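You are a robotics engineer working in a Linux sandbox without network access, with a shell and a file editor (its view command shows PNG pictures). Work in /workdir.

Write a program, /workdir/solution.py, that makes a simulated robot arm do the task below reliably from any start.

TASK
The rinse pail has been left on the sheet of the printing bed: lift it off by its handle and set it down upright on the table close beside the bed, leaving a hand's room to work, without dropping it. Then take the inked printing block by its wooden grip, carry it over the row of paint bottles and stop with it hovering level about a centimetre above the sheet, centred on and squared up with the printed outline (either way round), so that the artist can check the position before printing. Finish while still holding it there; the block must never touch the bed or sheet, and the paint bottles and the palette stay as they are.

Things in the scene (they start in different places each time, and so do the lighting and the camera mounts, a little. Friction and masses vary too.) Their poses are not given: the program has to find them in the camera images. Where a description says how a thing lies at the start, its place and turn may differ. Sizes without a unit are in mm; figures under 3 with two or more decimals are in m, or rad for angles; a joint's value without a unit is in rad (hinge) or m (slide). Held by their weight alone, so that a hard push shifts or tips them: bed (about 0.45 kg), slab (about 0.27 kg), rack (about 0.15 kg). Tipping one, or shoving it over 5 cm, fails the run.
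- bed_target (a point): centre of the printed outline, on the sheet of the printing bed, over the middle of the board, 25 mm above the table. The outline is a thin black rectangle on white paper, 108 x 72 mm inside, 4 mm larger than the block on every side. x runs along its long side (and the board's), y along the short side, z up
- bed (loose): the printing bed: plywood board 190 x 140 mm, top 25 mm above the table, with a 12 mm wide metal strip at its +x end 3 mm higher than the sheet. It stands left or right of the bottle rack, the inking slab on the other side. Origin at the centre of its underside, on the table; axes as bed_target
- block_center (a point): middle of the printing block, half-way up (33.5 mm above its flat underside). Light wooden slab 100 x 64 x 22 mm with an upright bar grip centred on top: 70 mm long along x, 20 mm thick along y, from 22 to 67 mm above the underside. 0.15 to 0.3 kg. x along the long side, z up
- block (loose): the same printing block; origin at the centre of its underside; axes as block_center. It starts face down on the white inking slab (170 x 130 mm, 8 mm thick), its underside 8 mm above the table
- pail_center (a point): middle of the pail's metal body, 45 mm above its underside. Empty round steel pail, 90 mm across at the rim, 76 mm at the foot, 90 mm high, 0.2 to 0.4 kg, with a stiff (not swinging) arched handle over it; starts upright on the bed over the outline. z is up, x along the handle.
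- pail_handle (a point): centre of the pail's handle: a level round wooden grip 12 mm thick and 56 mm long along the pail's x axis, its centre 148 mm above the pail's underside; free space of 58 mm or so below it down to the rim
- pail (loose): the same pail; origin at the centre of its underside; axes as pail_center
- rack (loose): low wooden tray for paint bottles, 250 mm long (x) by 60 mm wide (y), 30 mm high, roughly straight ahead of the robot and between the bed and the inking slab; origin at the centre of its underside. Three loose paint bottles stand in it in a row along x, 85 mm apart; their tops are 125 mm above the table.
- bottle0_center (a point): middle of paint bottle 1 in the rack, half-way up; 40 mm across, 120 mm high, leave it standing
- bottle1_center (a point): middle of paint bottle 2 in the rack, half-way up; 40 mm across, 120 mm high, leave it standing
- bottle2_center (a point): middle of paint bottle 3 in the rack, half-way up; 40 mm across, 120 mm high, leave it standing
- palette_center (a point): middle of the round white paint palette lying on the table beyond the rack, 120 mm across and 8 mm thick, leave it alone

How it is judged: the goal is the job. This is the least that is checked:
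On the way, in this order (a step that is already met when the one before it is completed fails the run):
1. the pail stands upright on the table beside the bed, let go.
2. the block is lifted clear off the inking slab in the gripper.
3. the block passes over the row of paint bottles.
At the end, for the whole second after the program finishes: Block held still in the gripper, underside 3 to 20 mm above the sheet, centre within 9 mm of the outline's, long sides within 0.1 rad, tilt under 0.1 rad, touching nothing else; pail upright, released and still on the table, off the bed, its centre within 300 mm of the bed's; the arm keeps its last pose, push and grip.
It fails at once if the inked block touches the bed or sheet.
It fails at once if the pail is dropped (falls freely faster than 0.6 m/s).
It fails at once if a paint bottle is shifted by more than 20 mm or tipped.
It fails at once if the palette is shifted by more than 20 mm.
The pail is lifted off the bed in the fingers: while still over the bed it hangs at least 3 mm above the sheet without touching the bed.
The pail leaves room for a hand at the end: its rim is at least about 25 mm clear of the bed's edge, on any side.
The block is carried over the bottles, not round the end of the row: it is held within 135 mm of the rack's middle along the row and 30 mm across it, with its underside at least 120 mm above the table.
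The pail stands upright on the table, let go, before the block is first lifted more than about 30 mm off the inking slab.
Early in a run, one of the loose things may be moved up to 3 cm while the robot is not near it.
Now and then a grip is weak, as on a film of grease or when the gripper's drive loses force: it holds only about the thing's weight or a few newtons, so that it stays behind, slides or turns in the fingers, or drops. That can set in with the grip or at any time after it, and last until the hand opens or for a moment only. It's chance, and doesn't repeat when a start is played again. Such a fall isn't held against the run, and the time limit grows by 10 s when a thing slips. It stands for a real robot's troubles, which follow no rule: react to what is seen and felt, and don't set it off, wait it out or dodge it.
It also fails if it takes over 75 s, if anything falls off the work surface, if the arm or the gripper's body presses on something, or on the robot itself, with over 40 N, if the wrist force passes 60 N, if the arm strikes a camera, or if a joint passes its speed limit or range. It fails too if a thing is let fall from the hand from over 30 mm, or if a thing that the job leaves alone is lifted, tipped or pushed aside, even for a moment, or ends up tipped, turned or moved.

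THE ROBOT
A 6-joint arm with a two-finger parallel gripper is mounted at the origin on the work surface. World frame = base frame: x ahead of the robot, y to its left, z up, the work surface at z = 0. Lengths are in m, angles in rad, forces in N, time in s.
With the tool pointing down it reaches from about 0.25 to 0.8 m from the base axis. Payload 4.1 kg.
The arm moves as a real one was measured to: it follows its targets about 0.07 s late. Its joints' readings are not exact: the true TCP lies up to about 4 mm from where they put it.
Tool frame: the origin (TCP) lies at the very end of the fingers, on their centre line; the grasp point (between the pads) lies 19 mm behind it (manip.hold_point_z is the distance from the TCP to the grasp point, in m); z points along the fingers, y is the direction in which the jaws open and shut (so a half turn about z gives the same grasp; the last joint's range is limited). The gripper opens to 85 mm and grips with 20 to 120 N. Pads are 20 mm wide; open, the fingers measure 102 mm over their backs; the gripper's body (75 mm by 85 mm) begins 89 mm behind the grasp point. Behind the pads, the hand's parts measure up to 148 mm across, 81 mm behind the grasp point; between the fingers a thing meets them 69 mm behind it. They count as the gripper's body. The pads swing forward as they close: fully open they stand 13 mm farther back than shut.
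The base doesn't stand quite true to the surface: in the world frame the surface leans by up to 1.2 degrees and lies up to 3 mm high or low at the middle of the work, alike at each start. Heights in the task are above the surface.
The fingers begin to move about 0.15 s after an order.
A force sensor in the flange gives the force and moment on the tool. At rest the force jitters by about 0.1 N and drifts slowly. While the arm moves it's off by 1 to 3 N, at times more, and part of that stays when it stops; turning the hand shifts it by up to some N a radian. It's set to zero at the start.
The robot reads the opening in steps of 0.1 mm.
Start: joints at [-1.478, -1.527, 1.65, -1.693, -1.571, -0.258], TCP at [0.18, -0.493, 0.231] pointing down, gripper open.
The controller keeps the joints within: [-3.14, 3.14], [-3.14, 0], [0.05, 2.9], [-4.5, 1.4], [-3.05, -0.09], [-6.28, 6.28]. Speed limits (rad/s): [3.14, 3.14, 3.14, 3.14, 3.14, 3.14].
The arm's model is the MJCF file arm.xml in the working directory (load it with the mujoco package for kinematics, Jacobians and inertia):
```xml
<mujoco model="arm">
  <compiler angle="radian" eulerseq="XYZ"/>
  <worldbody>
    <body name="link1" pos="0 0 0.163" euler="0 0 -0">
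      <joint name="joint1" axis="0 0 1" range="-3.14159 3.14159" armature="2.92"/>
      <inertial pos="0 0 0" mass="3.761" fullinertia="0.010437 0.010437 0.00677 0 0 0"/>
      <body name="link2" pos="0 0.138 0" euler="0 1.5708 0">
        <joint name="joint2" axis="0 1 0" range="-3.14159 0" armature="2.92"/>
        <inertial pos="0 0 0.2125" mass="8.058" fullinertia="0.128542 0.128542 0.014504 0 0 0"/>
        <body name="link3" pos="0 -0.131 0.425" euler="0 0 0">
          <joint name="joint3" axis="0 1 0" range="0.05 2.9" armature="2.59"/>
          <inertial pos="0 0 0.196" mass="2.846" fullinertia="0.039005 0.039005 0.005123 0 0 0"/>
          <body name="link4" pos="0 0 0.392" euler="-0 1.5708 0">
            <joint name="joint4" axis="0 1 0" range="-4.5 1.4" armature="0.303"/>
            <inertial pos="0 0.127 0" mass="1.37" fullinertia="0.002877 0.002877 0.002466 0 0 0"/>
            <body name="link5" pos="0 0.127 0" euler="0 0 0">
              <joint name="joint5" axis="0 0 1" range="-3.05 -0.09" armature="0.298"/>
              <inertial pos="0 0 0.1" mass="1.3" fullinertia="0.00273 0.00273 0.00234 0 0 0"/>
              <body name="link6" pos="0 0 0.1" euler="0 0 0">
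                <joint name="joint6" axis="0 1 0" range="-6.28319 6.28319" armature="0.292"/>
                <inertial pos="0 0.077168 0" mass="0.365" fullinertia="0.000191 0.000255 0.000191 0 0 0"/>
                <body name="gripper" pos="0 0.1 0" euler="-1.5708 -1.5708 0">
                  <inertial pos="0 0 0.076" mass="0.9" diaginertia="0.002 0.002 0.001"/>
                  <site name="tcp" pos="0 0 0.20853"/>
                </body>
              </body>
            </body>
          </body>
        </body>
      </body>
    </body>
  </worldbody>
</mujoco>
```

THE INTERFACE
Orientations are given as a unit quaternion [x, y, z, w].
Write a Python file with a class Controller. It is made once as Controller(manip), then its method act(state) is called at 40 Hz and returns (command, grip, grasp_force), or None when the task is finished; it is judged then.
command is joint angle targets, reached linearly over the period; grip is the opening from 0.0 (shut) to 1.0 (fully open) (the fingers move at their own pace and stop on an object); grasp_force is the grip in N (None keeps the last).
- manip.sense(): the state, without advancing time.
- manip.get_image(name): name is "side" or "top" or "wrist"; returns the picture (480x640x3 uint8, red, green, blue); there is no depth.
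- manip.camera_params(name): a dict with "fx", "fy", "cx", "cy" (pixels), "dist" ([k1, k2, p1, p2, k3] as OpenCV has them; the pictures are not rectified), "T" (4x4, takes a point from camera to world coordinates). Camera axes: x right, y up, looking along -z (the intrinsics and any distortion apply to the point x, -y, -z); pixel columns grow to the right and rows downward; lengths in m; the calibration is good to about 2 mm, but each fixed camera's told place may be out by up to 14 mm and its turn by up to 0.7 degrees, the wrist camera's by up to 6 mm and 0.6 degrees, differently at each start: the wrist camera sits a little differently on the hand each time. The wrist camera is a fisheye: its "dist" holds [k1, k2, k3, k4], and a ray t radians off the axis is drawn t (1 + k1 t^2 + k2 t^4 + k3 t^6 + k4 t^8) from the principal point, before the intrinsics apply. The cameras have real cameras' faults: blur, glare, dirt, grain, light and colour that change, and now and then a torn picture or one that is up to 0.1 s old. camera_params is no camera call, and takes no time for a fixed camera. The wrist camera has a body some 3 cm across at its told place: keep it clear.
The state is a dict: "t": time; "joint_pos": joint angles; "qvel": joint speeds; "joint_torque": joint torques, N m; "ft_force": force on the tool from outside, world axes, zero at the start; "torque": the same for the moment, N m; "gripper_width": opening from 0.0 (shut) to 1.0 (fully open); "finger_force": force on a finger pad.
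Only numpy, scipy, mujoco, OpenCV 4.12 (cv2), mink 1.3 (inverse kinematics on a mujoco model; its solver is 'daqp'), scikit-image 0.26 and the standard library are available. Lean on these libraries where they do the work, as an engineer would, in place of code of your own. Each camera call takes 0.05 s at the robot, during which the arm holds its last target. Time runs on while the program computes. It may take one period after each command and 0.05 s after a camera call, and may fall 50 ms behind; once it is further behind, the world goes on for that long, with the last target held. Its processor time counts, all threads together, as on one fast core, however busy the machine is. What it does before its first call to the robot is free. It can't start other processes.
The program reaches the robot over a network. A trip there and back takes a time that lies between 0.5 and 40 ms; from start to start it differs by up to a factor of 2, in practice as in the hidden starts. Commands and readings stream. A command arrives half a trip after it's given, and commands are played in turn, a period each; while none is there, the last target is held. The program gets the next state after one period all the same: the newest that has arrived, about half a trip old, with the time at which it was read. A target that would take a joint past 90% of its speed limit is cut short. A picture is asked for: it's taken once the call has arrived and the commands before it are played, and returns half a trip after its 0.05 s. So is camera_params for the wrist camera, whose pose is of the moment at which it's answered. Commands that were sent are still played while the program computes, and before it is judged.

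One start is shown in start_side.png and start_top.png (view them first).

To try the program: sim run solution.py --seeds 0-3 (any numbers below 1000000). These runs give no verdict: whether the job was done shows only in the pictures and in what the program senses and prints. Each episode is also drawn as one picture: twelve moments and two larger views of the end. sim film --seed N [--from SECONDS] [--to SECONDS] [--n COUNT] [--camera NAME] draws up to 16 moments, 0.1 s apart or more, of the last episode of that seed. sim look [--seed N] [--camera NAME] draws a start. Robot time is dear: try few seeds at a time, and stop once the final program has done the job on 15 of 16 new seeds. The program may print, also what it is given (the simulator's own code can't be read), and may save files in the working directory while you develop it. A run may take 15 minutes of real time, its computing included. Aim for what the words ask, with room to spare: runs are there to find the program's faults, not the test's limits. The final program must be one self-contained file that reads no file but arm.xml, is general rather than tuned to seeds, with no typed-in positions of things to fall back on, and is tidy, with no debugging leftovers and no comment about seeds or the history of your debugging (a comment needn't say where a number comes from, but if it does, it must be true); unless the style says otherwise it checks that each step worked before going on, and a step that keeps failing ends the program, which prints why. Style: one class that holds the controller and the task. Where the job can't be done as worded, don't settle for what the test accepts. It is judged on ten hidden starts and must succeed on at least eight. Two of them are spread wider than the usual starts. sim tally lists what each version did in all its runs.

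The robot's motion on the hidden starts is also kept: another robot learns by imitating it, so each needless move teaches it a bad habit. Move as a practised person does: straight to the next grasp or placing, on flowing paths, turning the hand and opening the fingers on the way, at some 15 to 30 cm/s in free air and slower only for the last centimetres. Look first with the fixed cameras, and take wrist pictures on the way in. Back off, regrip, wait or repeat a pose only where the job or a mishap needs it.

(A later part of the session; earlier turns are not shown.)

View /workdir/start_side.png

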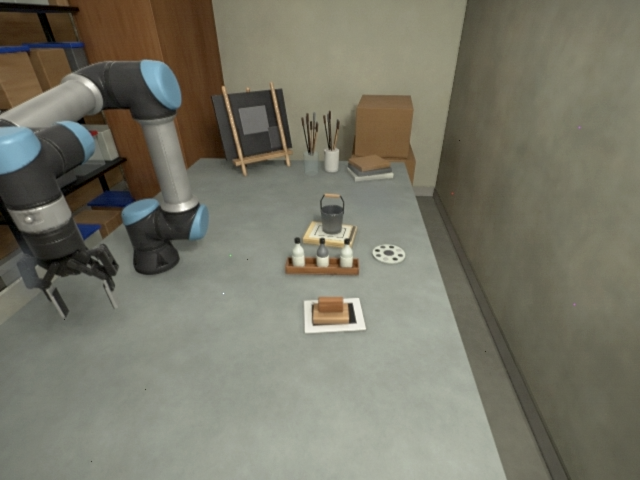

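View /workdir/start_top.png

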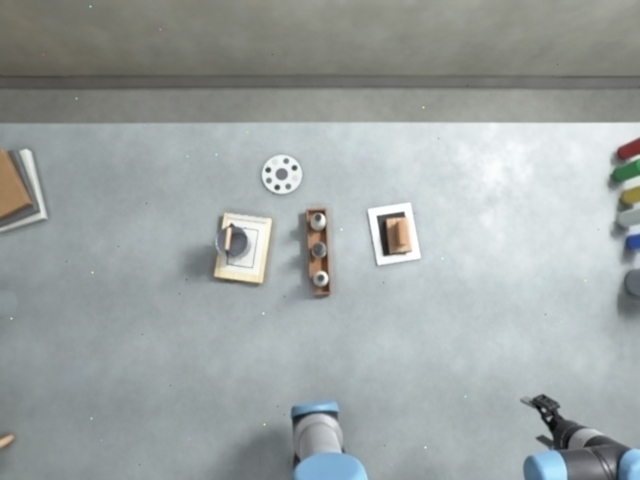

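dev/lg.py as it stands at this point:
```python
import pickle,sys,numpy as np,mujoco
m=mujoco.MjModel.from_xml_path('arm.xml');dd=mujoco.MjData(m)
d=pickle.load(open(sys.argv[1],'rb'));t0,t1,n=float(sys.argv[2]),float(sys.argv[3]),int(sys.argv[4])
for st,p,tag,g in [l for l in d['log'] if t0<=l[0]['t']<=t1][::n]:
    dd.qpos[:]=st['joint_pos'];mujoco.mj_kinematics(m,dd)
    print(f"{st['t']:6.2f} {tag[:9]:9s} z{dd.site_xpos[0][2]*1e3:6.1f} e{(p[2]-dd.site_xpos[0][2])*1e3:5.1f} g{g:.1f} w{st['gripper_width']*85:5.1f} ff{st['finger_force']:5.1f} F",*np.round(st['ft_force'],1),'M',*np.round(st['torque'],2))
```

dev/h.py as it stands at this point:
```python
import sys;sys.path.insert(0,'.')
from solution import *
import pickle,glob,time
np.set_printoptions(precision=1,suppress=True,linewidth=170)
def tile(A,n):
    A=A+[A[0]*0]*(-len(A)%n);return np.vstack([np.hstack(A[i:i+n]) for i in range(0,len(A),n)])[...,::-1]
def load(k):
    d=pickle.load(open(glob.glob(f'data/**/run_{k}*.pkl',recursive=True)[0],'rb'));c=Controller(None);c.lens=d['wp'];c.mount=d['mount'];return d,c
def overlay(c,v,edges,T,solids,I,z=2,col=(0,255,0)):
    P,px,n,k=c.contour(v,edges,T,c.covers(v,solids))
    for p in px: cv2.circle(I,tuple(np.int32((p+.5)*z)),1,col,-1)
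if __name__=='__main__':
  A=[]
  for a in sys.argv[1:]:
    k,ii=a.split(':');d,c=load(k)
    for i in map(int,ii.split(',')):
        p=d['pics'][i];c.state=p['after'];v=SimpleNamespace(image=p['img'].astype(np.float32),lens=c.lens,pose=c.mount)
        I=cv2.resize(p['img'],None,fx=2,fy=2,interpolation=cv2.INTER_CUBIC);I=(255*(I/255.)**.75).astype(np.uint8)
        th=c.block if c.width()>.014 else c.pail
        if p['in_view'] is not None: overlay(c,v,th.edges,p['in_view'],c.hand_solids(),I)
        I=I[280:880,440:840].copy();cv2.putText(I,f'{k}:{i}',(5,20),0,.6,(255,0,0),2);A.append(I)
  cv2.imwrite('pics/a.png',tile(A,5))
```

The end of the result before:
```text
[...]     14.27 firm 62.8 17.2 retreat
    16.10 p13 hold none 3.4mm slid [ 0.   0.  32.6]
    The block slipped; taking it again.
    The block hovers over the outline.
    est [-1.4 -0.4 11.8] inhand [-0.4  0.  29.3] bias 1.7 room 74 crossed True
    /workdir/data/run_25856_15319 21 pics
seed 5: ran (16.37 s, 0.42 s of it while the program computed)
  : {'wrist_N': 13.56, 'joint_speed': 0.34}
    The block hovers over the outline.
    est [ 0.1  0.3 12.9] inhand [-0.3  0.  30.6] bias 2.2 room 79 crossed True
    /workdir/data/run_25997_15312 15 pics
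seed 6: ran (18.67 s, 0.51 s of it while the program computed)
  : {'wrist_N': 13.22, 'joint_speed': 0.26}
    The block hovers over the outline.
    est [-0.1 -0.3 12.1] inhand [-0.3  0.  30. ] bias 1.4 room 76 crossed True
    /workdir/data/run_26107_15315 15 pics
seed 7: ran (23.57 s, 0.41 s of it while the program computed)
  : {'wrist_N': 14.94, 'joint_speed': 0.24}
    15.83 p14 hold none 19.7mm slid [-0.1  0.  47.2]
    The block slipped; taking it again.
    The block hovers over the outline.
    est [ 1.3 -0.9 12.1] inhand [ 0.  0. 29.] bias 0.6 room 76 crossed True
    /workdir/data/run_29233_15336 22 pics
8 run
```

```bash
cd /workdir; tail -n 32 data/run_25856*.txt; echo; tail -n 36 data/run_29233*.txt | head -22; head -30 data/run_22599*.txt | tail -14; python dev/lg.py data/run_25856*.pkl 14.05 18 3;python dev/lg.py data/run_29233*.pkl 14 18 6; python dev/h.py 22599:9,10,14,15 25856:10,11,12,13 29233:10,11,12,13,14,15,16
```

View /workdir/pics/a.png

```text
12.72 p9 block True 0.78 [ 591.8 -232.6    8.2] [ -0.3   1.7 -23.8] hand [ 591.9 -232.2   38.8] v 0.03
13.07 > lift [ 592.2 -232.3   37.8]
13.54 p10 hold 0.1mm  [ 0.   0.  29.3]
13.54 > carry_block [ 592.  -232.2   62.7]
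14.22 > retreat [ 594.9 -188.   171.4]
14.22 WEAK 27.5 18.9
14.27 firm 62.8 17.2
14.42 p11 hold 2.8mm  [ 0.   0.  29.3]
14.42 > carry_block [ 597.6 -146.2  187.7]
15.62 p12 hold none 3.0mm  [ 0.   0.  29.3]
15.62 p12 bed True 0.93 [619.6 226.4  -4.2] [ -0.4   0.8 -24.2] hand [612.2  83.8 189.5] v 0.28
16.10 p13 hold none 3.4mm slid [ 0.   0.  32.6]
16.10 p13 bed True 0.99 [619.7 227.8  -3.8] [ -0.1   1.1 -24. ] hand [616.9 183.9 165.9] v 0.22
16.10 > retreat [616.9 190.7 160.5]
17.68 > set_down [413.9 205.2  61.6]
18.73 > look_after [413.4 205.3  28.7]
18.80 p14 block True S1.55 0.77 [413.  205.4  -5.2] [  0.4   0.5 -23. ] hand [413.4 205.3  28.7] v 0.0
18.80 > pick [413.4 205.3  28.7]
19.12 p15 block True 0.83 [412.9 205.4  -5.5] [  0.7   0.4 -23. ] hand [413.4 205.4  26.5] v 0.02
19.48 > lift [413.4 205.6  24. ]
19.93 p16 hold -0.1mm  [-0.4  0.  29.3]
19.93 > carry_block [413.2 205.6  46.5]
20.41 p17 hold -0.2mm  [-0.4  0.  29.3]
20.41 p17 bed True 0.90 [619.2 228.9  -3.7] [ -0.1   1.1 -24.2] hand [436.4 208.2  99.1] v 0.26
20.88 p18 hold 0.1mm  [-0.4  0.  29.3]
20.88 p18 bed True 0.76 [619.6 228.4  -3.4] [ -0.1   1.1 -24.1] hand [530.8 219.  120.4] v 0.23
21.43 p19 hold 0.0mm  [-0.4  0.  29.3]
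21.43 p19 bed True 0.99 [618.5 227.7  -3.9] [ -0.2   1.2 -24.3] hand [601.9 226.6 100. ] v 0.11
21.86 > hover [617.4 227.8  72.8]
22.18 p20 hold -0.2mm  [-0.4  0.  29.3]
22.18 p20 bed True 1.00 [619.7 227.7  -4.9] [ -0.1   1.1 -24.4] hand [618.6 227.9  61.7] v 0.01
22.18 end

7.07 > pick [ 431.5 -317.1  127.6]
9.87 p6 block True S2.37 0.91 [478.1 353.9   0.7] [-0.2 -0.6 23.4] hand [473.4 287.6 181.5] v 0.26
10.27 p7 block True 0.96 [478.6 354.5   0.7] [-0.1  0.2 23.1] hand [477.3 345.2 127. ] v 0.21
10.65 p8 block True 0.94 [478.5 353.2   1.3] [-0.1  0.4 22.8] hand [478.1 353.8  84.4] v 0.12
11.33 p9 block True 0.87 [478.2 352.9   2.7] [-0.3  0.6 22.9] hand [478.3 353.3  31.6] v 0.03
11.68 > lift [478.6 353.4  30.6]
12.16 p10 hold 0.0mm  [-0.1  0.  27.6]
12.16 > carry_block [478.5 353.4  55.6]
14.01 p11 hold -0.3mm  [-0.1  0.  27.6]
14.01 p11 bed True 0.89 [ 464.5 -130.5    0.2] [ -0.5   0.5 -16.3] hand [467.9  12.  191.2] v 0.28
14.49 p12 hold -0.6mm  [-0.1  0.  27.6]
14.49 p12 bed True 0.95 [ 463.8 -130.4    0.2] [ -0.4   0.2 -16.4] hand [465.6 -88.1 170.2] v 0.22
15.05 p13 hold -0.5mm  [-0.1  0.  27.6]
15.05 p13 bed True 1.00 [ 463.3 -129.8    0.1] [ -0.4   0.2 -16. ] hand [ 463.7 -126.1  107.6] v 0.11
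15.47 > hover [ 463.2 -129.4   75.8]
15.83 p14 hold none 19.7mm slid [-0.1  0.  47.2]
15.83 p14 bed True 0.55 [ 463.1 -129.7    1.7] [ -0.1   0.1 -15.9] hand [ 463.1 -129.7   63.9] v 0.01
15.83 > retreat [ 463.2 -129.7   63.6]
17.16 > set_down [ 636.1 -226.    78.1]
18.58 > look_after [ 644.5 -230.6   39.8]
18.66 p15 block True S1.68 0.85 [ 644.8 -225.2   -0.1] [  0.3   1.  -22.9] hand [ 644.4 -230.6   39.8] v 0.0
18.66 > pick [ 644.4 -230.6   39.8]
8.55 > pick [621.5 366.4 123.2]
11.21 p6 block True S1.46 0.57 [ 598.6 -249.    13.8] [-0.1 -0.1 36.9] hand [ 604.7 -195.6  181.4] v 0.26
11.62 p7 block True 0.52 S1.61 0.55 [ 598.5 -251.    12.6] [-0.8  2.  37.2] hand [ 599.5 -242.6  135.7] v 0.16
12.03 p8 block True 0.74 [ 598.3 -251.2   11.9] [-0.8  1.5 38.1] hand [ 598.5 -249.3   95.4] v 0.12
12.71 p9 block True 0.66 [ 598.4 -250.6   11.5] [-0.7  1.1 38.8] hand [ 597.9 -250.4   42.2] v 0.03
13.06 > lift [ 598.2 -250.6   41.3]
13.54 p10 hold none 4.3mm slid [ 0.4  0.  33.8]
13.54 > set_down [ 598.  -250.5   66.2]
14.97 > look_after [ 597.8 -250.4   41.3]
15.05 p11 block False S1.24 0.24 [ 598.2 -250.2   11.5] [ 0.   0.  38.1] hand [ 597.8 -250.4   41.3] v 0.0
15.05 > find [ 597.8 -250.3   41.3]
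15.13 p12 block False S1.31 0.30 [ 598.2 -250.2   11.5] [ 0.   0.  38.1] hand [ 597.8 -250.3   41.3] v 0.0
16.54 p13 block True S1.72 0.69 0.68 [ 598.4 -249.2   14.3] [ 0.1 -0.1 38.1] hand [ 598.  -250.4  219.6] v 0.02
16.54 > pick [ 597.9 -250.4  220. ]
 14.07 carry_blo z 143.0 e 22.7 g0.0 w 17.7 ff 61.3 F 4.1 -1.2 -3.0 M -0.2 -0.09 0.03
 14.14 carry_blo z 158.8 e 17.7 g0.0 w 17.7 ff 61.0 F 4.1 0.1 -2.2 M 0.24 -0.2 0.03
 14.22 retreat   z 171.4 e 12.3 g0.0 w 18.9 ff 27.5 F 2.7 -2.1 -1.6 M -0.17 -0.1 0.03
 14.29 retreat   z 180.4 e  7.1 g0.0 w 17.2 ff 65.8 F 2.1 -1.9 -3.3 M -0.06 -0.09 0.02
 14.44 carry_blo z 188.1 e  0.6 g0.0 w 17.2 ff 65.9 F 3.6 0.3 -1.7 M 0.37 -0.14 0.03
 14.52 carry_blo z 188.3 e  0.2 g0.0 w 17.2 ff 65.9 F 2.8 -1.4 -2.2 M -0.0 -0.09 0.02
 14.59 carry_blo z 188.4 e  0.1 g0.0 w 17.2 ff 65.9 F 2.7 -1.4 -2.5 M 0.01 -0.1 0.03
 14.67 carry_blo z 188.2 e  0.8 g0.0 w 17.2 ff 65.9 F 3.1 -3.0 -2.9 M -0.38 -0.07 0.04
 14.74 carry_blo z 188.3 e  1.3 g0.0 w 17.2 ff 65.9 F 2.1 -4.7 -3.4 M -0.51 -0.07 0.03
 14.82 carry_blo z 188.8 e  0.9 g0.0 w 17.2 ff 65.9 F 2.6 -3.2 -3.3 M -0.22 -0.1 0.03
 14.89 carry_blo z 189.4 e  0.5 g0.0 w 17.2 ff 65.9 F 3.5 -1.6 -4.7 M -0.06 -0.1 0.03
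 14.97 carry_blo z 189.6 e  0.3 g0.0 w 17.2 ff 65.9 F 2.1 -0.8 -3.1 M -0.04 -0.11 0.03
 15.04 carry_blo z 189.6 e  0.3 g0.0 w 17.2 ff 65.9 F 2.8 -2.1 -2.6 M -0.05 -0.1 0.02
 15.12 carry_blo z 189.6 e  0.3 g0.0 w 17.2 ff 65.9 F 2.8 -0.5 -3.2 M -0.03 -0.11 0.03
 15.19 carry_blo z 189.6 e  0.3 g0.0 w 17.2 ff 65.9 F 3.4 -1.6 -3.8 M -0.03 -0.1 0.03
 15.27 carry_blo z 189.6 e  0.3 g0.0 w 17.2 ff 65.9 F 2.7 -1.8 -2.1 M -0.04 -0.11 0.03
 15.34 carry_blo z 189.6 e  0.3 g0.0 w 17.2 ff 65.9 F 4.2 -2.1 -2.7 M -0.04 -0.1 0.03
 15.42 carry_blo z 189.6 e  0.3 g0.0 w 17.2 ff 65.9 F 3.4 -1.9 -1.7 M -0.04 -0.11 0.03
 15.49 carry_blo z 189.6 e  0.1 g0.0 w 17.2 ff 65.9 F 2.8 -0.7 -2.7 M -0.04 -0.1 0.04
 15.64 carry_blo z 189.3 e -0.5 g0.0 w 17.2 ff 66.0 F 3.3 2.7 -2.2 M 0.69 -0.13 0.01
 15.72 carry_blo z 188.9 e -2.5 g0.0 w 17.2 ff 66.0 F 2.6 -6.1 -2.3 M -0.71 -0.09 0.03
 15.79 carry_blo z 187.4 e -5.6 g0.0 w 17.2 ff 66.0 F 2.3 -1.9 -2.0 M -0.08 -0.12 0.03
 15.87 carry_blo z 184.0 e -9.2 g0.0 w 17.2 ff 66.0 F 3.9 -2.1 -1.6 M 0.02 -0.11 0.03
 15.94 carry_blo z 178.2 e-12.3 g0.0 w 17.2 ff 66.0 F 3.0 -1.1 -2.5 M 0.08 -0.11 0.02
 16.02 retreat   z 170.1 e-14.2 g0.0 w 17.2 ff 66.0 F 2.0 -1.9 -2.8 M 0.09 -0.1 0.03
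 16.18 retreat   z 157.8 e -9.3 g0.0 w 17.2 ff 66.0 F 2.1 -4.3 -0.1 M -0.53 -0.12 0.02
 16.25 retreat   z 151.7 e -4.4 g0.0 w 17.2 ff 66.0 F 2.4 -1.4 -3.2 M 0.04 -0.23 0.04
 16.32 retreat   z 146.9 e  5.1 g0.0 w 17.2 ff 66.0 F 4.3 -0.6 -4.9 M 0.12 -0.34 0.03
 16.40 retreat   z 148.5 e  9.9 g0.0 w 17.2 ff 66.0 F 4.8 -0.6 -3.7 M 0.09 -0.4 0.02
 16.48 retreat   z 154.5 e  8.1 g0.0 w 17.2 ff 66.0 F 3.2 -1.2 -2.0 M 0.02 -0.32 0.03
 16.55 retreat   z 160.3 e  4.4 g0.0 w 17.2 ff 66.0 F 3.3 -3.2 -2.0 M -0.01 -0.19 0.02
 16.62 retreat   z 163.6 e  1.7 g0.0 w 17.2 ff 66.0 F 5.1 -2.9 -2.4 M -0.01 -0.14 0.02
 16.70 retreat   z 165.0 e -0.7 g0.0 w 17.2 ff 66.0 F 4.6 -1.8 -2.9 M -0.02 -0.12 0.03
 16.77 retreat   z 164.8 e -3.9 g0.0 w 17.2 ff 66.0 F 2.8 -1.3 -1.9 M -0.03 -0.1 0.03
 16.85 retreat   z 162.6 e -8.0 g0.0 w 17.2 ff 66.0 F 2.5 -0.7 -1.5 M -0.02 -0.07 0.03
 16.93 retreat   z 157.8 e-12.2 g0.0 w 17.2 ff 66.0 F 3.1 -0.9 -1.6 M -0.03 -0.01 0.03
 17.00 retreat   z 150.0 e-15.4 g0.0 w 17.2 ff 66.0 F 2.2 -1.3 -1.8 M -0.03 0.03 0.03
 17.07 retreat   z 140.0 e-17.0 g0.0 w 17.2 ff 66.0 F 2.6 -1.1 -1.8 M -0.02 0.06 0.01
 17.15 retreat   z 128.5 e-17.2 g0.0 w 17.2 ff 66.0 F 2.1 -1.1 -2.5 M -0.04 0.04 0.03
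 17.23 retreat   z 116.8 e-16.4 g0.0 w 17.2 ff 66.0 F 2.7 -1.8 -2.7 M -0.03 -0.01 0.02
 17.30 retreat   z 105.5 e-15.2 g0.0 w 17.2 ff 66.0 F 2.1 -0.6 -2.6 M -0.03 -0.03 0.02
 17.38 retreat   z  94.8 e-13.7 g0.0 w 17.2 ff 66.0 F 2.9 -1.2 -2.1 M -0.02 -0.06 0.02
 17.45 retreat   z  85.2 e-12.4 g0.0 w 17.2 ff 66.0 F 2.8 -1.4 -3.5 M -0.02 -0.08 0.02
 17.52 retreat   z  76.5 e-11.1 g0.0 w 17.2 ff 66.0 F 2.2 -0.3 -3.0 M -0.0 -0.09 0.02
 17.60 retreat   z  68.7 e -9.9 g0.0 w 17.2 ff 66.0 F 3.2 -1.6 -2.6 M -0.03 -0.09 0.02
 17.68 set_down  z  61.6 e -8.8 g0.0 w 17.2 ff 66.0 F 3.9 -1.4 -2.4 M -0.02 -0.11 0.04
 17.75 set_down  z  55.4 e -7.8 g0.0 w 17.2 ff 66.0 F 3.6 -1.7 -2.4 M -0.03 -0.1 0.03
 17.82 set_down  z  49.9 e -6.7 g0.0 w 17.2 ff 66.0 F 2.8 -1.6 -2.0 M -0.02 -0.1 0.02
 17.90 set_down  z  45.0 e -5.7 g0.0 w 17.2 ff 66.0 F 2.6 -0.4 -3.4 M -0.02 -0.11 0.03
 17.98 set_down  z  40.9 e -4.5 g0.0 w 17.2 ff 66.0 F 3.0 -1.1 -2.9 M -0.03 -0.11 0.02
 14.03 carry_blo z 191.0 e -0.2 g0.0 w 17.8 ff 61.2 F -2.2 -2.8 -2.3 M -0.55 0.04 0.03
 14.18 carry_blo z 189.9 e -4.7 g0.0 w 17.8 ff 61.2 F -2.4 1.3 -0.4 M 0.06 0.03 0.02
 14.33 carry_blo z 182.0 e-11.9 g0.0 w 17.8 ff 61.2 F -2.4 0.4 -1.5 M -0.06 0.03 0.02
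 14.57 carry_blo z 162.2 e-13.1 g0.0 w 17.8 ff 61.2 F -1.6 4.0 0.5 M 0.42 0.03 0.03
 14.72 carry_blo z 143.6 e-15.3 g0.0 w 17.8 ff 61.2 F -2.0 0.9 -1.3 M -0.06 0.02 0.02
 14.87 carry_blo z 123.1 e-12.9 g0.0 w 17.8 ff 61.2 F -1.8 1.4 -0.4 M -0.02 0.03 0.03
 15.10 carry_blo z 102.1 e -6.7 g0.0 w 17.8 ff 61.2 F -2.3 1.7 -1.4 M 0.08 0.09 0.02
 15.25 carry_blo z  92.0 e -8.6 g0.0 w 17.8 ff 61.2 F -1.7 1.1 -2.0 M 0.02 0.02 0.03
 15.40 carry_blo z  80.6 e -6.7 g0.0 w 17.8 ff 61.2 F -2.2 1.6 -1.6 M 0.03 0.04 0.04
 15.55 hover     z  71.6 e -4.9 g0.0 w 17.8 ff 61.2 F -2.0 0.8 -1.2 M 0.02 0.04 0.02
 15.70 hover     z  65.5 e -1.6 g0.0 w 17.8 ff 61.2 F -1.6 0.6 -2.3 M 0.03 0.03 0.03
 15.93 retreat   z  63.7 e  3.5 g0.0 w 17.8 ff 61.2 F -2.5 1.4 -1.8 M 0.05 0.07 0.03
 16.08 retreat   z  70.0 e 11.5 g0.0 w 17.8 ff 61.2 F -4.0 1.5 -2.1 M 0.13 0.26 0.03
 16.23 retreat   z  84.9 e  6.2 g0.0 w 17.8 ff 61.2 F -2.9 1.0 -2.5 M 0.1 0.15 0.03
 16.38 retreat   z  92.2 e  1.2 g0.0 w 17.8 ff 61.2 F -1.8 1.5 -1.6 M 0.03 0.02 0.03
 16.53 retreat   z  93.3 e -0.5 g0.0 w 17.8 ff 61.2 F -1.0 1.5 -1.5 M -0.0 -0.02 0.03
 16.68 retreat   z  92.2 e -1.6 g0.0 w 17.8 ff 61.2 F -0.9 1.8 -1.4 M -0.0 -0.02 0.02
 16.83 retreat   z  89.6 e -2.7 g0.0 w 17.8 ff 61.2 F -1.7 1.6 -1.6 M 0.0 -0.0 0.03
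 16.98 retreat   z  85.5 e -4.1 g0.0 w 17.8 ff 61.2 F -1.8 0.9 -1.7 M 0.02 -0.01 0.03
 17.13 retreat   z  79.4 e -5.7 g0.0 w 17.8 ff 61.2 F -2.1 1.5 -1.3 M 0.01 -0.01 0.03
 17.28 set_down  z  71.1 e -6.4 g0.0 w 17.8 ff 61.2 F -1.3 0.1 -1.5 M -0.01 -0.03 0.02
 17.43 set_down  z  62.3 e -4.9 g0.0 w 17.8 ff 61.2 F -2.1 0.6 -1.5 M 0.02 0.0 0.03
 17.58 set_down  z  55.7 e -2.9 g0.0 w 17.8 ff 61.2 F -2.0 1.5 -1.6 M 0.04 0.03 0.04
 17.73 set_down  z  51.6 e -2.5 g0.0 w 17.8 ff 61.2 F -2.0 1.1 -1.5 M 0.02 0.04 0.03
 17.88 set_down  z  47.9 e -2.6 g0.0 w 17.8 ff 61.2 F -2.3 1.2 -1.5 M 0.03 0.03 0.04
```

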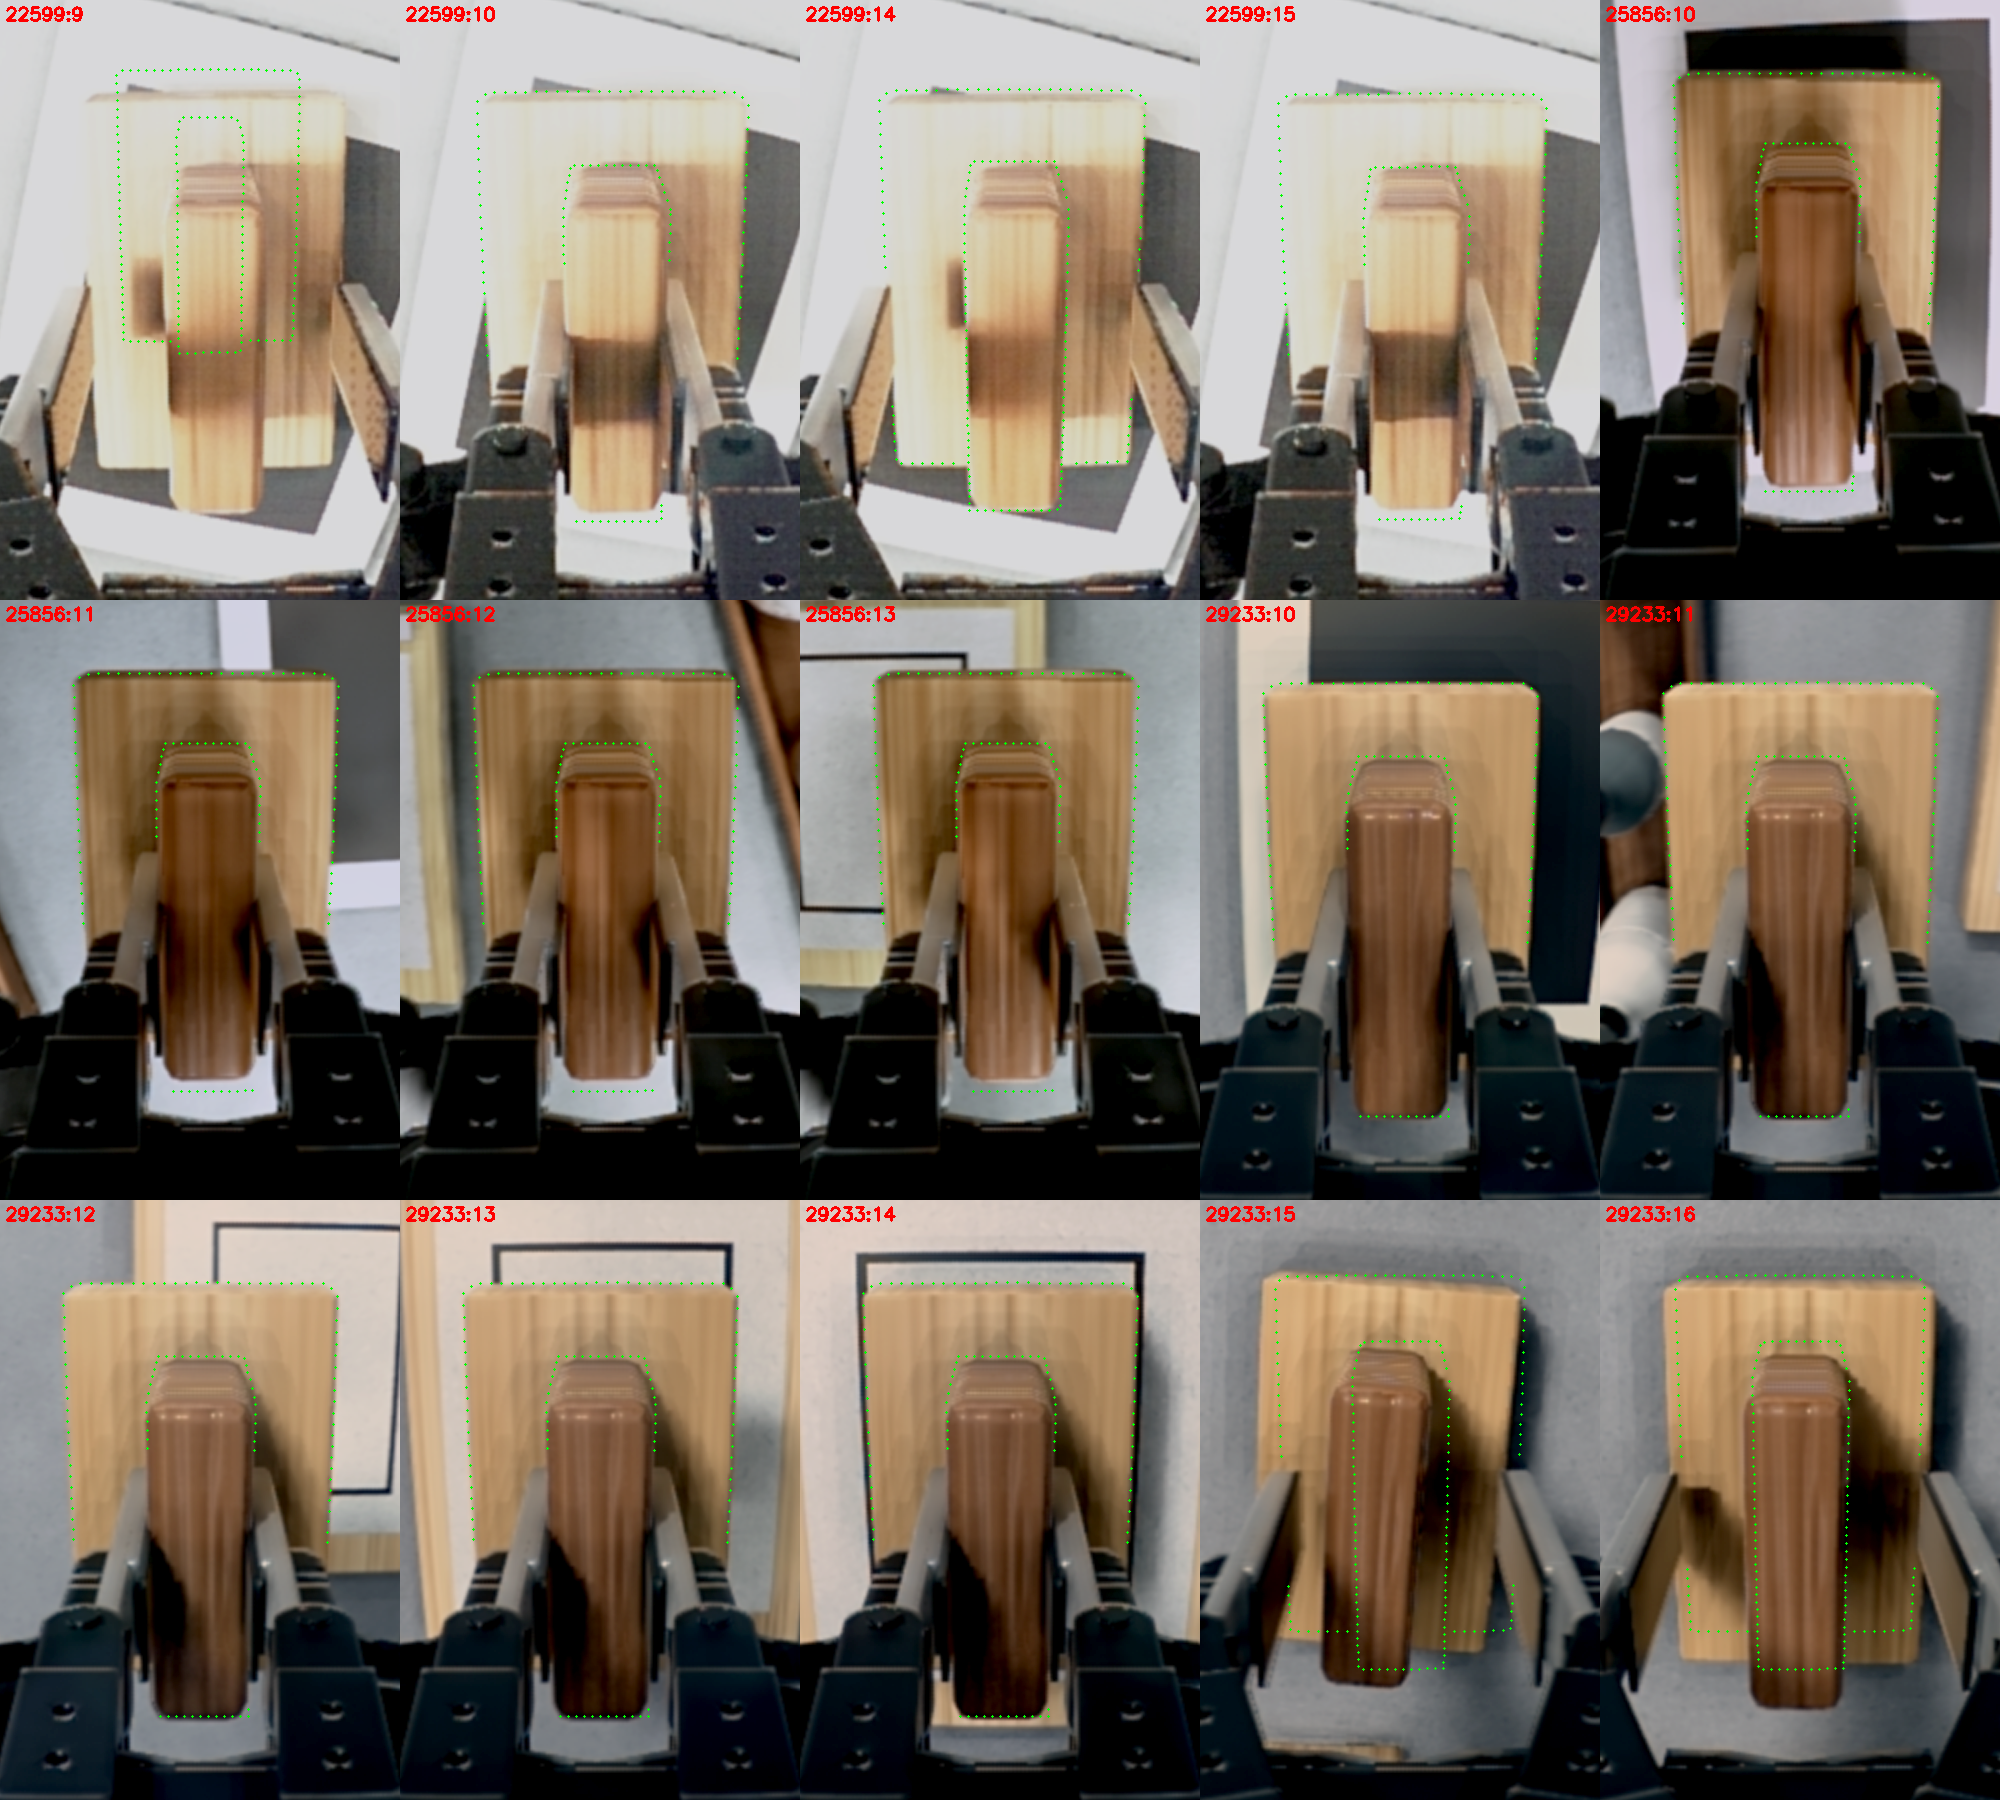

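```bash
cd /workdir; cat > dev/pk.py <<'E'
import pickle,glob,numpy as np
for f in sorted(glob.glob('data/run_*.pkl')):
    L=pickle.load(open(f,'rb'))['log'];F=np.array([np.linalg.norm(l[0]['ft_force']-L[max(0,i-20)][0]['ft_force']*0) for i,l in enumerate(L)]);o={}
    for l,x in zip(L,F):
        k=l[2]+('P' if l[1][2]>.1 else 'B');o[k]=max(o.get(k,(0,0)),(round(float(x)),round(l[0]['t'],2)))
    print(f[9:14],{k:v for k,v in o.items() if v[0]>9})
E
python dev/pk.py; python dev/lg.py data/run_25856*.pkl 18.2 18.9 1;  python dev/lg.py data/run_22592*.pkl 4.9 8.4 2
```

```text
22592 {'set_downP': (28, 8.09)}
22595 {'pickP': (10, 3.96), 'set_downP': (19, 6.43), 'carry_blockP': (11, 13.9)}
22596 {'set_downP': (14, 6.53)}
22599 {'pickP': (18, 3.64), 'liftP': (14, 5.88), 'carry_pailP': (16, 6.29), 'set_downP': (22, 8.17), 'pickB': (11, 18.25), 'liftB': (11, 25.34), 'set_downB': (24, 32.52), 'findB': (10, 33.38), 'findP': (10, 34.26)}
25856 {'set_downP': (14, 8.07), 'pickB': (21, 13.04), 'set_downB': (41, 18.43)}
25997 {'set_downP': (16, 5.88)}
26107 {'set_downP': (18, 8.23)}
29233 {'set_downP': (23, 6.68), 'pickB': (21, 11.66)}
 18.20 set_down  z  32.8 e -2.6 g0.0 w 17.2 ff 66.0 F 3.2 -1.7 -2.8 M -0.03 -0.1 0.03
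 18.23 set_down  z  32.2 e -2.6 g0.0 w 17.2 ff 66.0 F 3.3 -1.6 -2.6 M -0.03 -0.11 0.03
 18.25 set_down  z  31.6 e -2.6 g0.0 w 17.2 ff 66.0 F 2.8 -1.7 -3.0 M -0.03 -0.11 0.03
 18.27 set_down  z  30.9 e -2.6 g0.0 w 17.2 ff 66.0 F 2.7 -1.4 -2.8 M -0.03 -0.11 0.04
 18.30 set_down  z  30.3 e -2.6 g0.0 w 17.2 ff 66.0 F 2.4 -2.1 -3.5 M -0.02 -0.09 0.03
 18.32 set_down  z  29.7 e -2.6 g0.0 w 17.2 ff 66.0 F 2.9 -1.4 -2.7 M -0.03 -0.12 0.02
 18.35 set_down  z  29.1 e -2.6 g0.0 w 17.2 ff 66.6 F 2.1 -1.6 1.6 M -0.08 0.05 0.02
 18.38 set_down  z  28.7 e  0.0 g0.7 w 17.2 ff 69.1 F -3.6 -1.5 24.9 M -0.57 1.72 0.0
 18.40 set_down  z  28.6 e  0.1 g0.7 w 17.2 ff 70.0 F -4.7 -1.9 33.9 M -0.71 2.07 0.0
 18.43 set_down  z  28.6 e  0.1 g0.7 w 17.2 ff 70.8 F -5.4 -1.6 41.1 M -0.81 2.51 -0.0
 18.45 set_down  z  28.8 e -0.1 g0.7 w 17.2 ff 67.7 F 3.0 -1.2 12.4 M -0.53 -0.22 0.01
 18.48 set_down  z  29.0 e -0.3 g0.7 w 17.2 ff 66.6 F 3.8 -0.9 3.1 M -0.26 -0.41 0.05
 18.50 set_down  z  29.1 e -0.3 g0.7 w 17.2 ff 66.5 F 3.2 -1.3 1.8 M -0.15 -0.36 0.04
 18.52 set_down  z  29.0 e -0.3 g0.7 w 17.2 ff 66.5 F 3.5 -1.8 1.8 M -0.14 -0.41 0.05
 18.55 set_down  z  29.0 e -0.3 g0.7 w 17.2 ff 66.5 F 4.0 -1.4 2.3 M -0.14 -0.45 0.06
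 18.57 set_down  z  29.0 e -0.2 g0.7 w 19.7 ff  8.5 F 2.6 -1.6 -2.3 M -0.05 -0.15 0.03
 18.60 set_down  z  28.8 e -0.1 g0.7 w 23.2 ff  0.0 F 2.7 -1.3 -0.1 M -0.02 -0.09 0.04
 18.62 set_down  z  28.8 e -0.1 g0.7 w 26.9 ff  0.0 F 2.9 -1.4 -0.2 M -0.03 -0.09 0.03
 18.65 set_down  z  28.8 e -0.0 g0.7 w 30.6 ff  0.0 F 2.8 -1.7 0.3 M -0.02 -0.1 0.02
 18.68 set_down  z  28.7 e -0.0 g0.7 w 34.3 ff  0.0 F 2.7 -1.5 0.3 M -0.03 -0.1 0.03
 18.70 set_down  z  28.7 e -0.0 g0.7 w 38.1 ff  0.0 F 2.4 -1.4 0.1 M -0.02 -0.09 0.03
 18.73 pick      z  28.7 e -0.0 g0.7 w 41.8 ff  0.0 F 3.0 -1.4 0.1 M -0.02 -0.11 0.03
 18.82 pick      z  28.7 e -0.1 g0.7 w 55.4 ff  0.0 F 3.0 -1.5 -0.1 M -0.03 -0.09 0.03
 18.85 pick      z  28.7 e -0.3 g0.7 w 55.9 ff  0.0 F 2.7 -1.4 0.2 M -0.02 -0.1 0.02
 18.88 pick      z  28.7 e -0.6 g0.7 w 56.0 ff  0.0 F 2.7 -1.3 0.5 M -0.04 -0.09 0.02
 18.90 pick      z  28.7 e -0.9 g0.7 w 56.0 ff  0.0 F 2.3 -1.7 0.2 M -0.03 -0.1 0.02
  4.90 pick      z 160.7 e -7.8 g0.7 w 56.0 ff  0.0 F -0.1 1.0 -0.2 M 0.02 -0.02 0.0
  4.95 pick      z 156.7 e -6.6 g0.7 w 56.0 ff  0.0 F -0.1 1.3 -0.4 M 0.02 -0.02 -0.01
  5.00 pick      z 153.2 e -5.2 g0.7 w 56.0 ff  0.0 F -0.2 1.3 -1.3 M 0.01 -0.03 -0.01
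  5.05 pick      z 150.2 e -3.5 g0.7 w 56.0 ff  0.0 F -0.5 1.2 -0.3 M 0.01 -0.01 0.0
  5.10 pick      z 148.1 e -2.0 g0.0 w 56.0 ff  0.0 F 0.6 0.6 -0.8 M 0.01 -0.01 -0.02
  5.22 pick      z 146.2 e -0.3 g0.0 w 56.0 ff  0.0 F -0.4 1.0 0.0 M 0.01 -0.01 -0.0
  5.27 pick      z 146.1 e -0.2 g0.0 w 53.6 ff  0.0 F 0.4 0.9 0.1 M 0.02 -0.02 -0.01
  5.32 pick      z 146.0 e -0.0 g0.0 w 46.4 ff  0.0 F 0.4 1.3 -0.1 M 0.01 -0.01 -0.02
  5.37 pick      z 145.9 e  0.0 g0.0 w 38.9 ff  0.0 F -0.1 1.1 -0.0 M 0.01 -0.01 -0.01
  5.42 pick      z 145.9 e  0.0 g0.0 w 31.4 ff  0.0 F -0.3 1.1 0.3 M 0.0 -0.01 -0.01
  5.47 pick      z 145.9 e  0.0 g0.0 w 24.0 ff  0.0 F 0.1 1.2 0.5 M 0.0 -0.02 -0.01
  5.52 pick      z 145.9 e -0.0 g0.0 w 16.5 ff  0.0 F 0.0 1.1 0.7 M 0.01 -0.01 -0.01
  5.57 pick      z 146.0 e -0.1 g0.0 w  9.5 ff 36.0 F -0.1 0.8 5.3 M -0.12 0.14 -0.06
  5.62 lift      z 146.1 e  0.0 g0.0 w  9.2 ff 40.3 F -0.0 1.0 2.2 M 0.02 -0.04 -0.02
  5.67 lift      z 146.1 e  0.9 g0.0 w  9.2 ff 40.2 F 0.4 0.9 0.7 M 0.05 -0.13 -0.01
  5.72 lift      z 146.2 e  2.8 g0.0 w  9.2 ff 39.9 F 0.2 1.0 -3.0 M 0.04 -0.05 -0.01
  5.77 lift      z 146.9 e  5.4 g0.0 w  9.2 ff 39.1 F 0.1 0.5 -3.2 M 0.0 -0.04 -0.01
  5.82 lift      z 148.7 e  7.6 g0.0 w  9.2 ff 39.0 F 0.2 1.0 -4.3 M -0.0 -0.03 -0.0
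  5.87 lift      z 151.7 e  8.5 g0.0 w  9.1 ff 39.1 F -0.3 0.1 -3.9 M 0.03 0.04 -0.01
  5.92 lift      z 155.5 e  7.7 g0.0 w  9.1 ff 39.1 F -0.4 0.6 -3.3 M 0.02 -0.01 -0.01
  5.97 carry_pai z 159.4 e  5.6 g0.0 w  9.1 ff 39.1 F -0.4 1.3 -3.0 M -0.0 -0.03 -0.01
  6.09 carry_pai z 164.2 e  1.6 g0.0 w  9.1 ff 39.1 F 0.0 1.5 -3.6 M 0.02 -0.07 -0.0
  6.14 carry_pai z 164.7 e  1.3 g0.0 w  9.1 ff 39.1 F 0.2 1.1 -3.7 M 0.01 -0.07 0.0
  6.19 carry_pai z 165.3 e  0.6 g0.0 w  9.1 ff 39.1 F 0.8 1.1 -2.9 M -0.01 -0.17 -0.0
  6.24 carry_pai z 165.5 e  0.4 g0.0 w  9.1 ff 39.1 F 1.5 0.4 -3.3 M -0.05 -0.3 0.01
  6.29 carry_pai z 165.5 e  0.4 g0.0 w  9.1 ff 39.1 F 1.9 0.5 -3.2 M -0.04 -0.28 0.0
  6.34 carry_pai z 165.5 e  0.5 g0.0 w  9.1 ff 39.1 F 1.3 1.6 -3.5 M -0.03 -0.24 -0.0
  6.39 carry_pai z 165.5 e  0.5 g0.0 w  9.1 ff 39.1 F 0.9 1.2 -4.4 M -0.03 -0.16 -0.01
  6.44 carry_pai z 165.5 e  0.4 g0.0 w  9.1 ff 39.1 F 0.9 1.5 -2.9 M 0.0 -0.07 -0.01
  6.49 carry_pai z 165.5 e  0.4 g0.0 w  9.1 ff 39.1 F 0.7 1.0 -2.7 M 0.02 -0.01 0.0
  6.54 carry_pai z 165.6 e  0.3 g0.0 w  9.1 ff 39.1 F 1.8 0.7 -3.1 M 0.01 -0.02 -0.0
  6.59 carry_pai z 165.6 e  0.3 g0.0 w  9.1 ff 39.1 F 0.3 0.7 -3.5 M 0.02 -0.01 0.0
  6.64 carry_pai z 165.6 e  0.3 g0.0 w  9.1 ff 39.1 F -0.5 0.6 -3.9 M 0.01 -0.01 -0.01
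  6.69 carry_pai z 165.7 e  0.3 g0.0 w  9.1 ff 39.1 F 0.4 1.0 -4.4 M 0.01 -0.01 0.0
  6.74 carry_pai z 165.6 e  0.3 g0.0 w  9.1 ff 39.1 F 1.6 1.2 -3.4 M 0.01 -0.01 -0.01
  6.79 carry_pai z 165.7 e  0.3 g0.0 w  9.1 ff 39.1 F 1.2 1.8 -3.5 M 0.02 -0.02 -0.0
  6.84 carry_pai z 165.7 e  0.3 g0.0 w  9.1 ff 39.1 F 1.3 1.3 -2.8 M 0.01 -0.0 -0.01
  6.89 carry_pai z 165.7 e  0.3 g0.0 w  9.1 ff 39.1 F 0.8 0.8 -2.1 M 0.02 -0.01 0.0
  6.94 carry_pai z 165.7 e  0.2 g0.0 w  9.1 ff 39.1 F 0.7 1.6 -2.6 M 0.01 0.03 -0.01
  6.99 carry_pai z 165.7 e  0.3 g0.0 w  9.1 ff 39.1 F 0.2 0.3 -2.9 M 0.03 0.03 -0.01
  7.04 carry_pai z 165.7 e  0.2 g0.0 w  9.1 ff 39.1 F 0.0 1.6 -3.4 M 0.02 0.05 -0.01
  7.09 carry_pai z 165.7 e  0.1 g0.0 w  9.1 ff 39.1 F -0.0 1.1 -3.2 M 0.03 0.06 -0.01
  7.14 carry_pai z 165.7 e -0.4 g0.0 w  9.1 ff 39.1 F 1.7 1.3 -2.4 M 0.02 0.07 -0.0
  7.19 carry_pai z 165.6 e -1.4 g0.0 w  9.1 ff 39.1 F 0.5 1.1 -2.9 M 0.02 0.07 -0.01
  7.24 carry_pai z 165.1 e -3.0 g0.0 w  9.1 ff 39.1 F -0.0 0.6 -2.3 M 0.03 0.09 -0.01
  7.29 carry_pai z 163.9 e -4.9 g0.0 w  9.1 ff 39.1 F -0.7 0.6 -2.0 M 0.03 0.11 0.0
  7.34 carry_pai z 161.9 e -6.7 g0.0 w  9.1 ff 39.1 F -1.6 1.5 -3.0 M 0.05 0.13 -0.01
  7.39 carry_pai z 159.0 e -7.8 g0.0 w  9.1 ff 39.1 F -0.9 1.3 -2.8 M 0.04 0.12 -0.01
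  7.44 carry_pai z 155.3 e -8.3 g0.0 w  9.1 ff 39.1 F -0.4 0.6 -2.6 M 0.03 0.09 -0.01
  7.49 carry_pai z 151.2 e -8.1 g0.0 w  9.1 ff 39.1 F -0.1 1.2 -2.8 M 0.02 0.07 -0.01
  7.54 set_down  z 147.1 e -7.5 g0.0 w  9.1 ff 39.1 F -0.2 1.1 -3.3 M 0.02 0.03 -0.0
  7.59 set_down  z 143.1 e -6.8 g0.0 w  9.1 ff 39.1 F 0.3 0.9 -2.4 M 0.03 0.02 -0.01
  7.64 set_down  z 139.5 e -6.0 g0.0 w  9.1 ff 39.1 F 0.4 0.9 -3.2 M 0.0 -0.0 -0.01
  7.69 set_down  z 136.3 e -5.1 g0.0 w  9.1 ff 39.1 F -0.3 0.9 -3.4 M 0.03 -0.01 -0.0
  7.74 set_down  z 133.5 e -4.2 g0.0 w  9.1 ff 39.1 F 0.0 1.0 -3.6 M 0.02 -0.0 -0.0
  7.79 set_down  z 131.1 e -3.5 g0.0 w  9.1 ff 39.1 F -0.3 1.6 -3.3 M 0.01 -0.01 -0.01
  7.84 set_down  z 129.1 e -2.9 g0.0 w  9.1 ff 39.1 F -0.8 0.4 -3.8 M 0.02 -0.02 0.0
  7.89 set_down  z 127.5 e -2.6 g0.0 w  9.1 ff 39.1 F 0.0 0.4 -3.2 M 0.02 -0.02 -0.0
  7.94 set_down  z 126.0 e -2.4 g0.0 w  9.1 ff 39.1 F 0.1 0.7 -3.2 M 0.01 -0.02 -0.01
  7.99 set_down  z 124.7 e -2.3 g0.0 w  9.1 ff 39.1 F -0.3 1.1 -2.9 M 0.01 -0.02 0.01
  8.04 set_down  z 123.4 e -2.3 g0.0 w  9.1 ff 39.5 F 0.0 1.0 -0.7 M -0.05 0.11 -0.01
  8.09 set_down  z 123.0 e  0.1 g0.7 w  9.1 ff 42.0 F -6.0 -1.5 27.0 M -0.92 1.72 -0.01
  8.14 set_down  z 123.2 e -0.1 g0.7 w  9.1 ff 40.0 F -0.5 0.8 5.4 M -0.08 0.03 -0.01
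  8.19 set_down  z 123.2 e -0.2 g0.7 w  9.1 ff 39.5 F 0.9 1.4 0.4 M 0.09 -0.15 -0.01
  8.24 set_down  z 123.2 e -0.1 g0.7 w  9.7 ff 30.0 F 0.3 1.1 -2.2 M -0.03 -0.11 -0.0
  8.29 set_down  z 123.1 e -0.0 g0.7 w 16.3 ff  0.0 F 0.1 1.4 -0.0 M 0.02 -0.01 -0.0
  8.34 set_down  z 123.1 e  0.0 g0.7 w 23.8 ff  0.0 F -0.1 1.1 0.2 M 0.02 -0.02 0.01
  8.39 set_down  z 123.1 e  0.0 g0.7 w 31.2 ff  0.0 F 0.2 1.0 0.1 M 0.02 -0.02 -0.01
```

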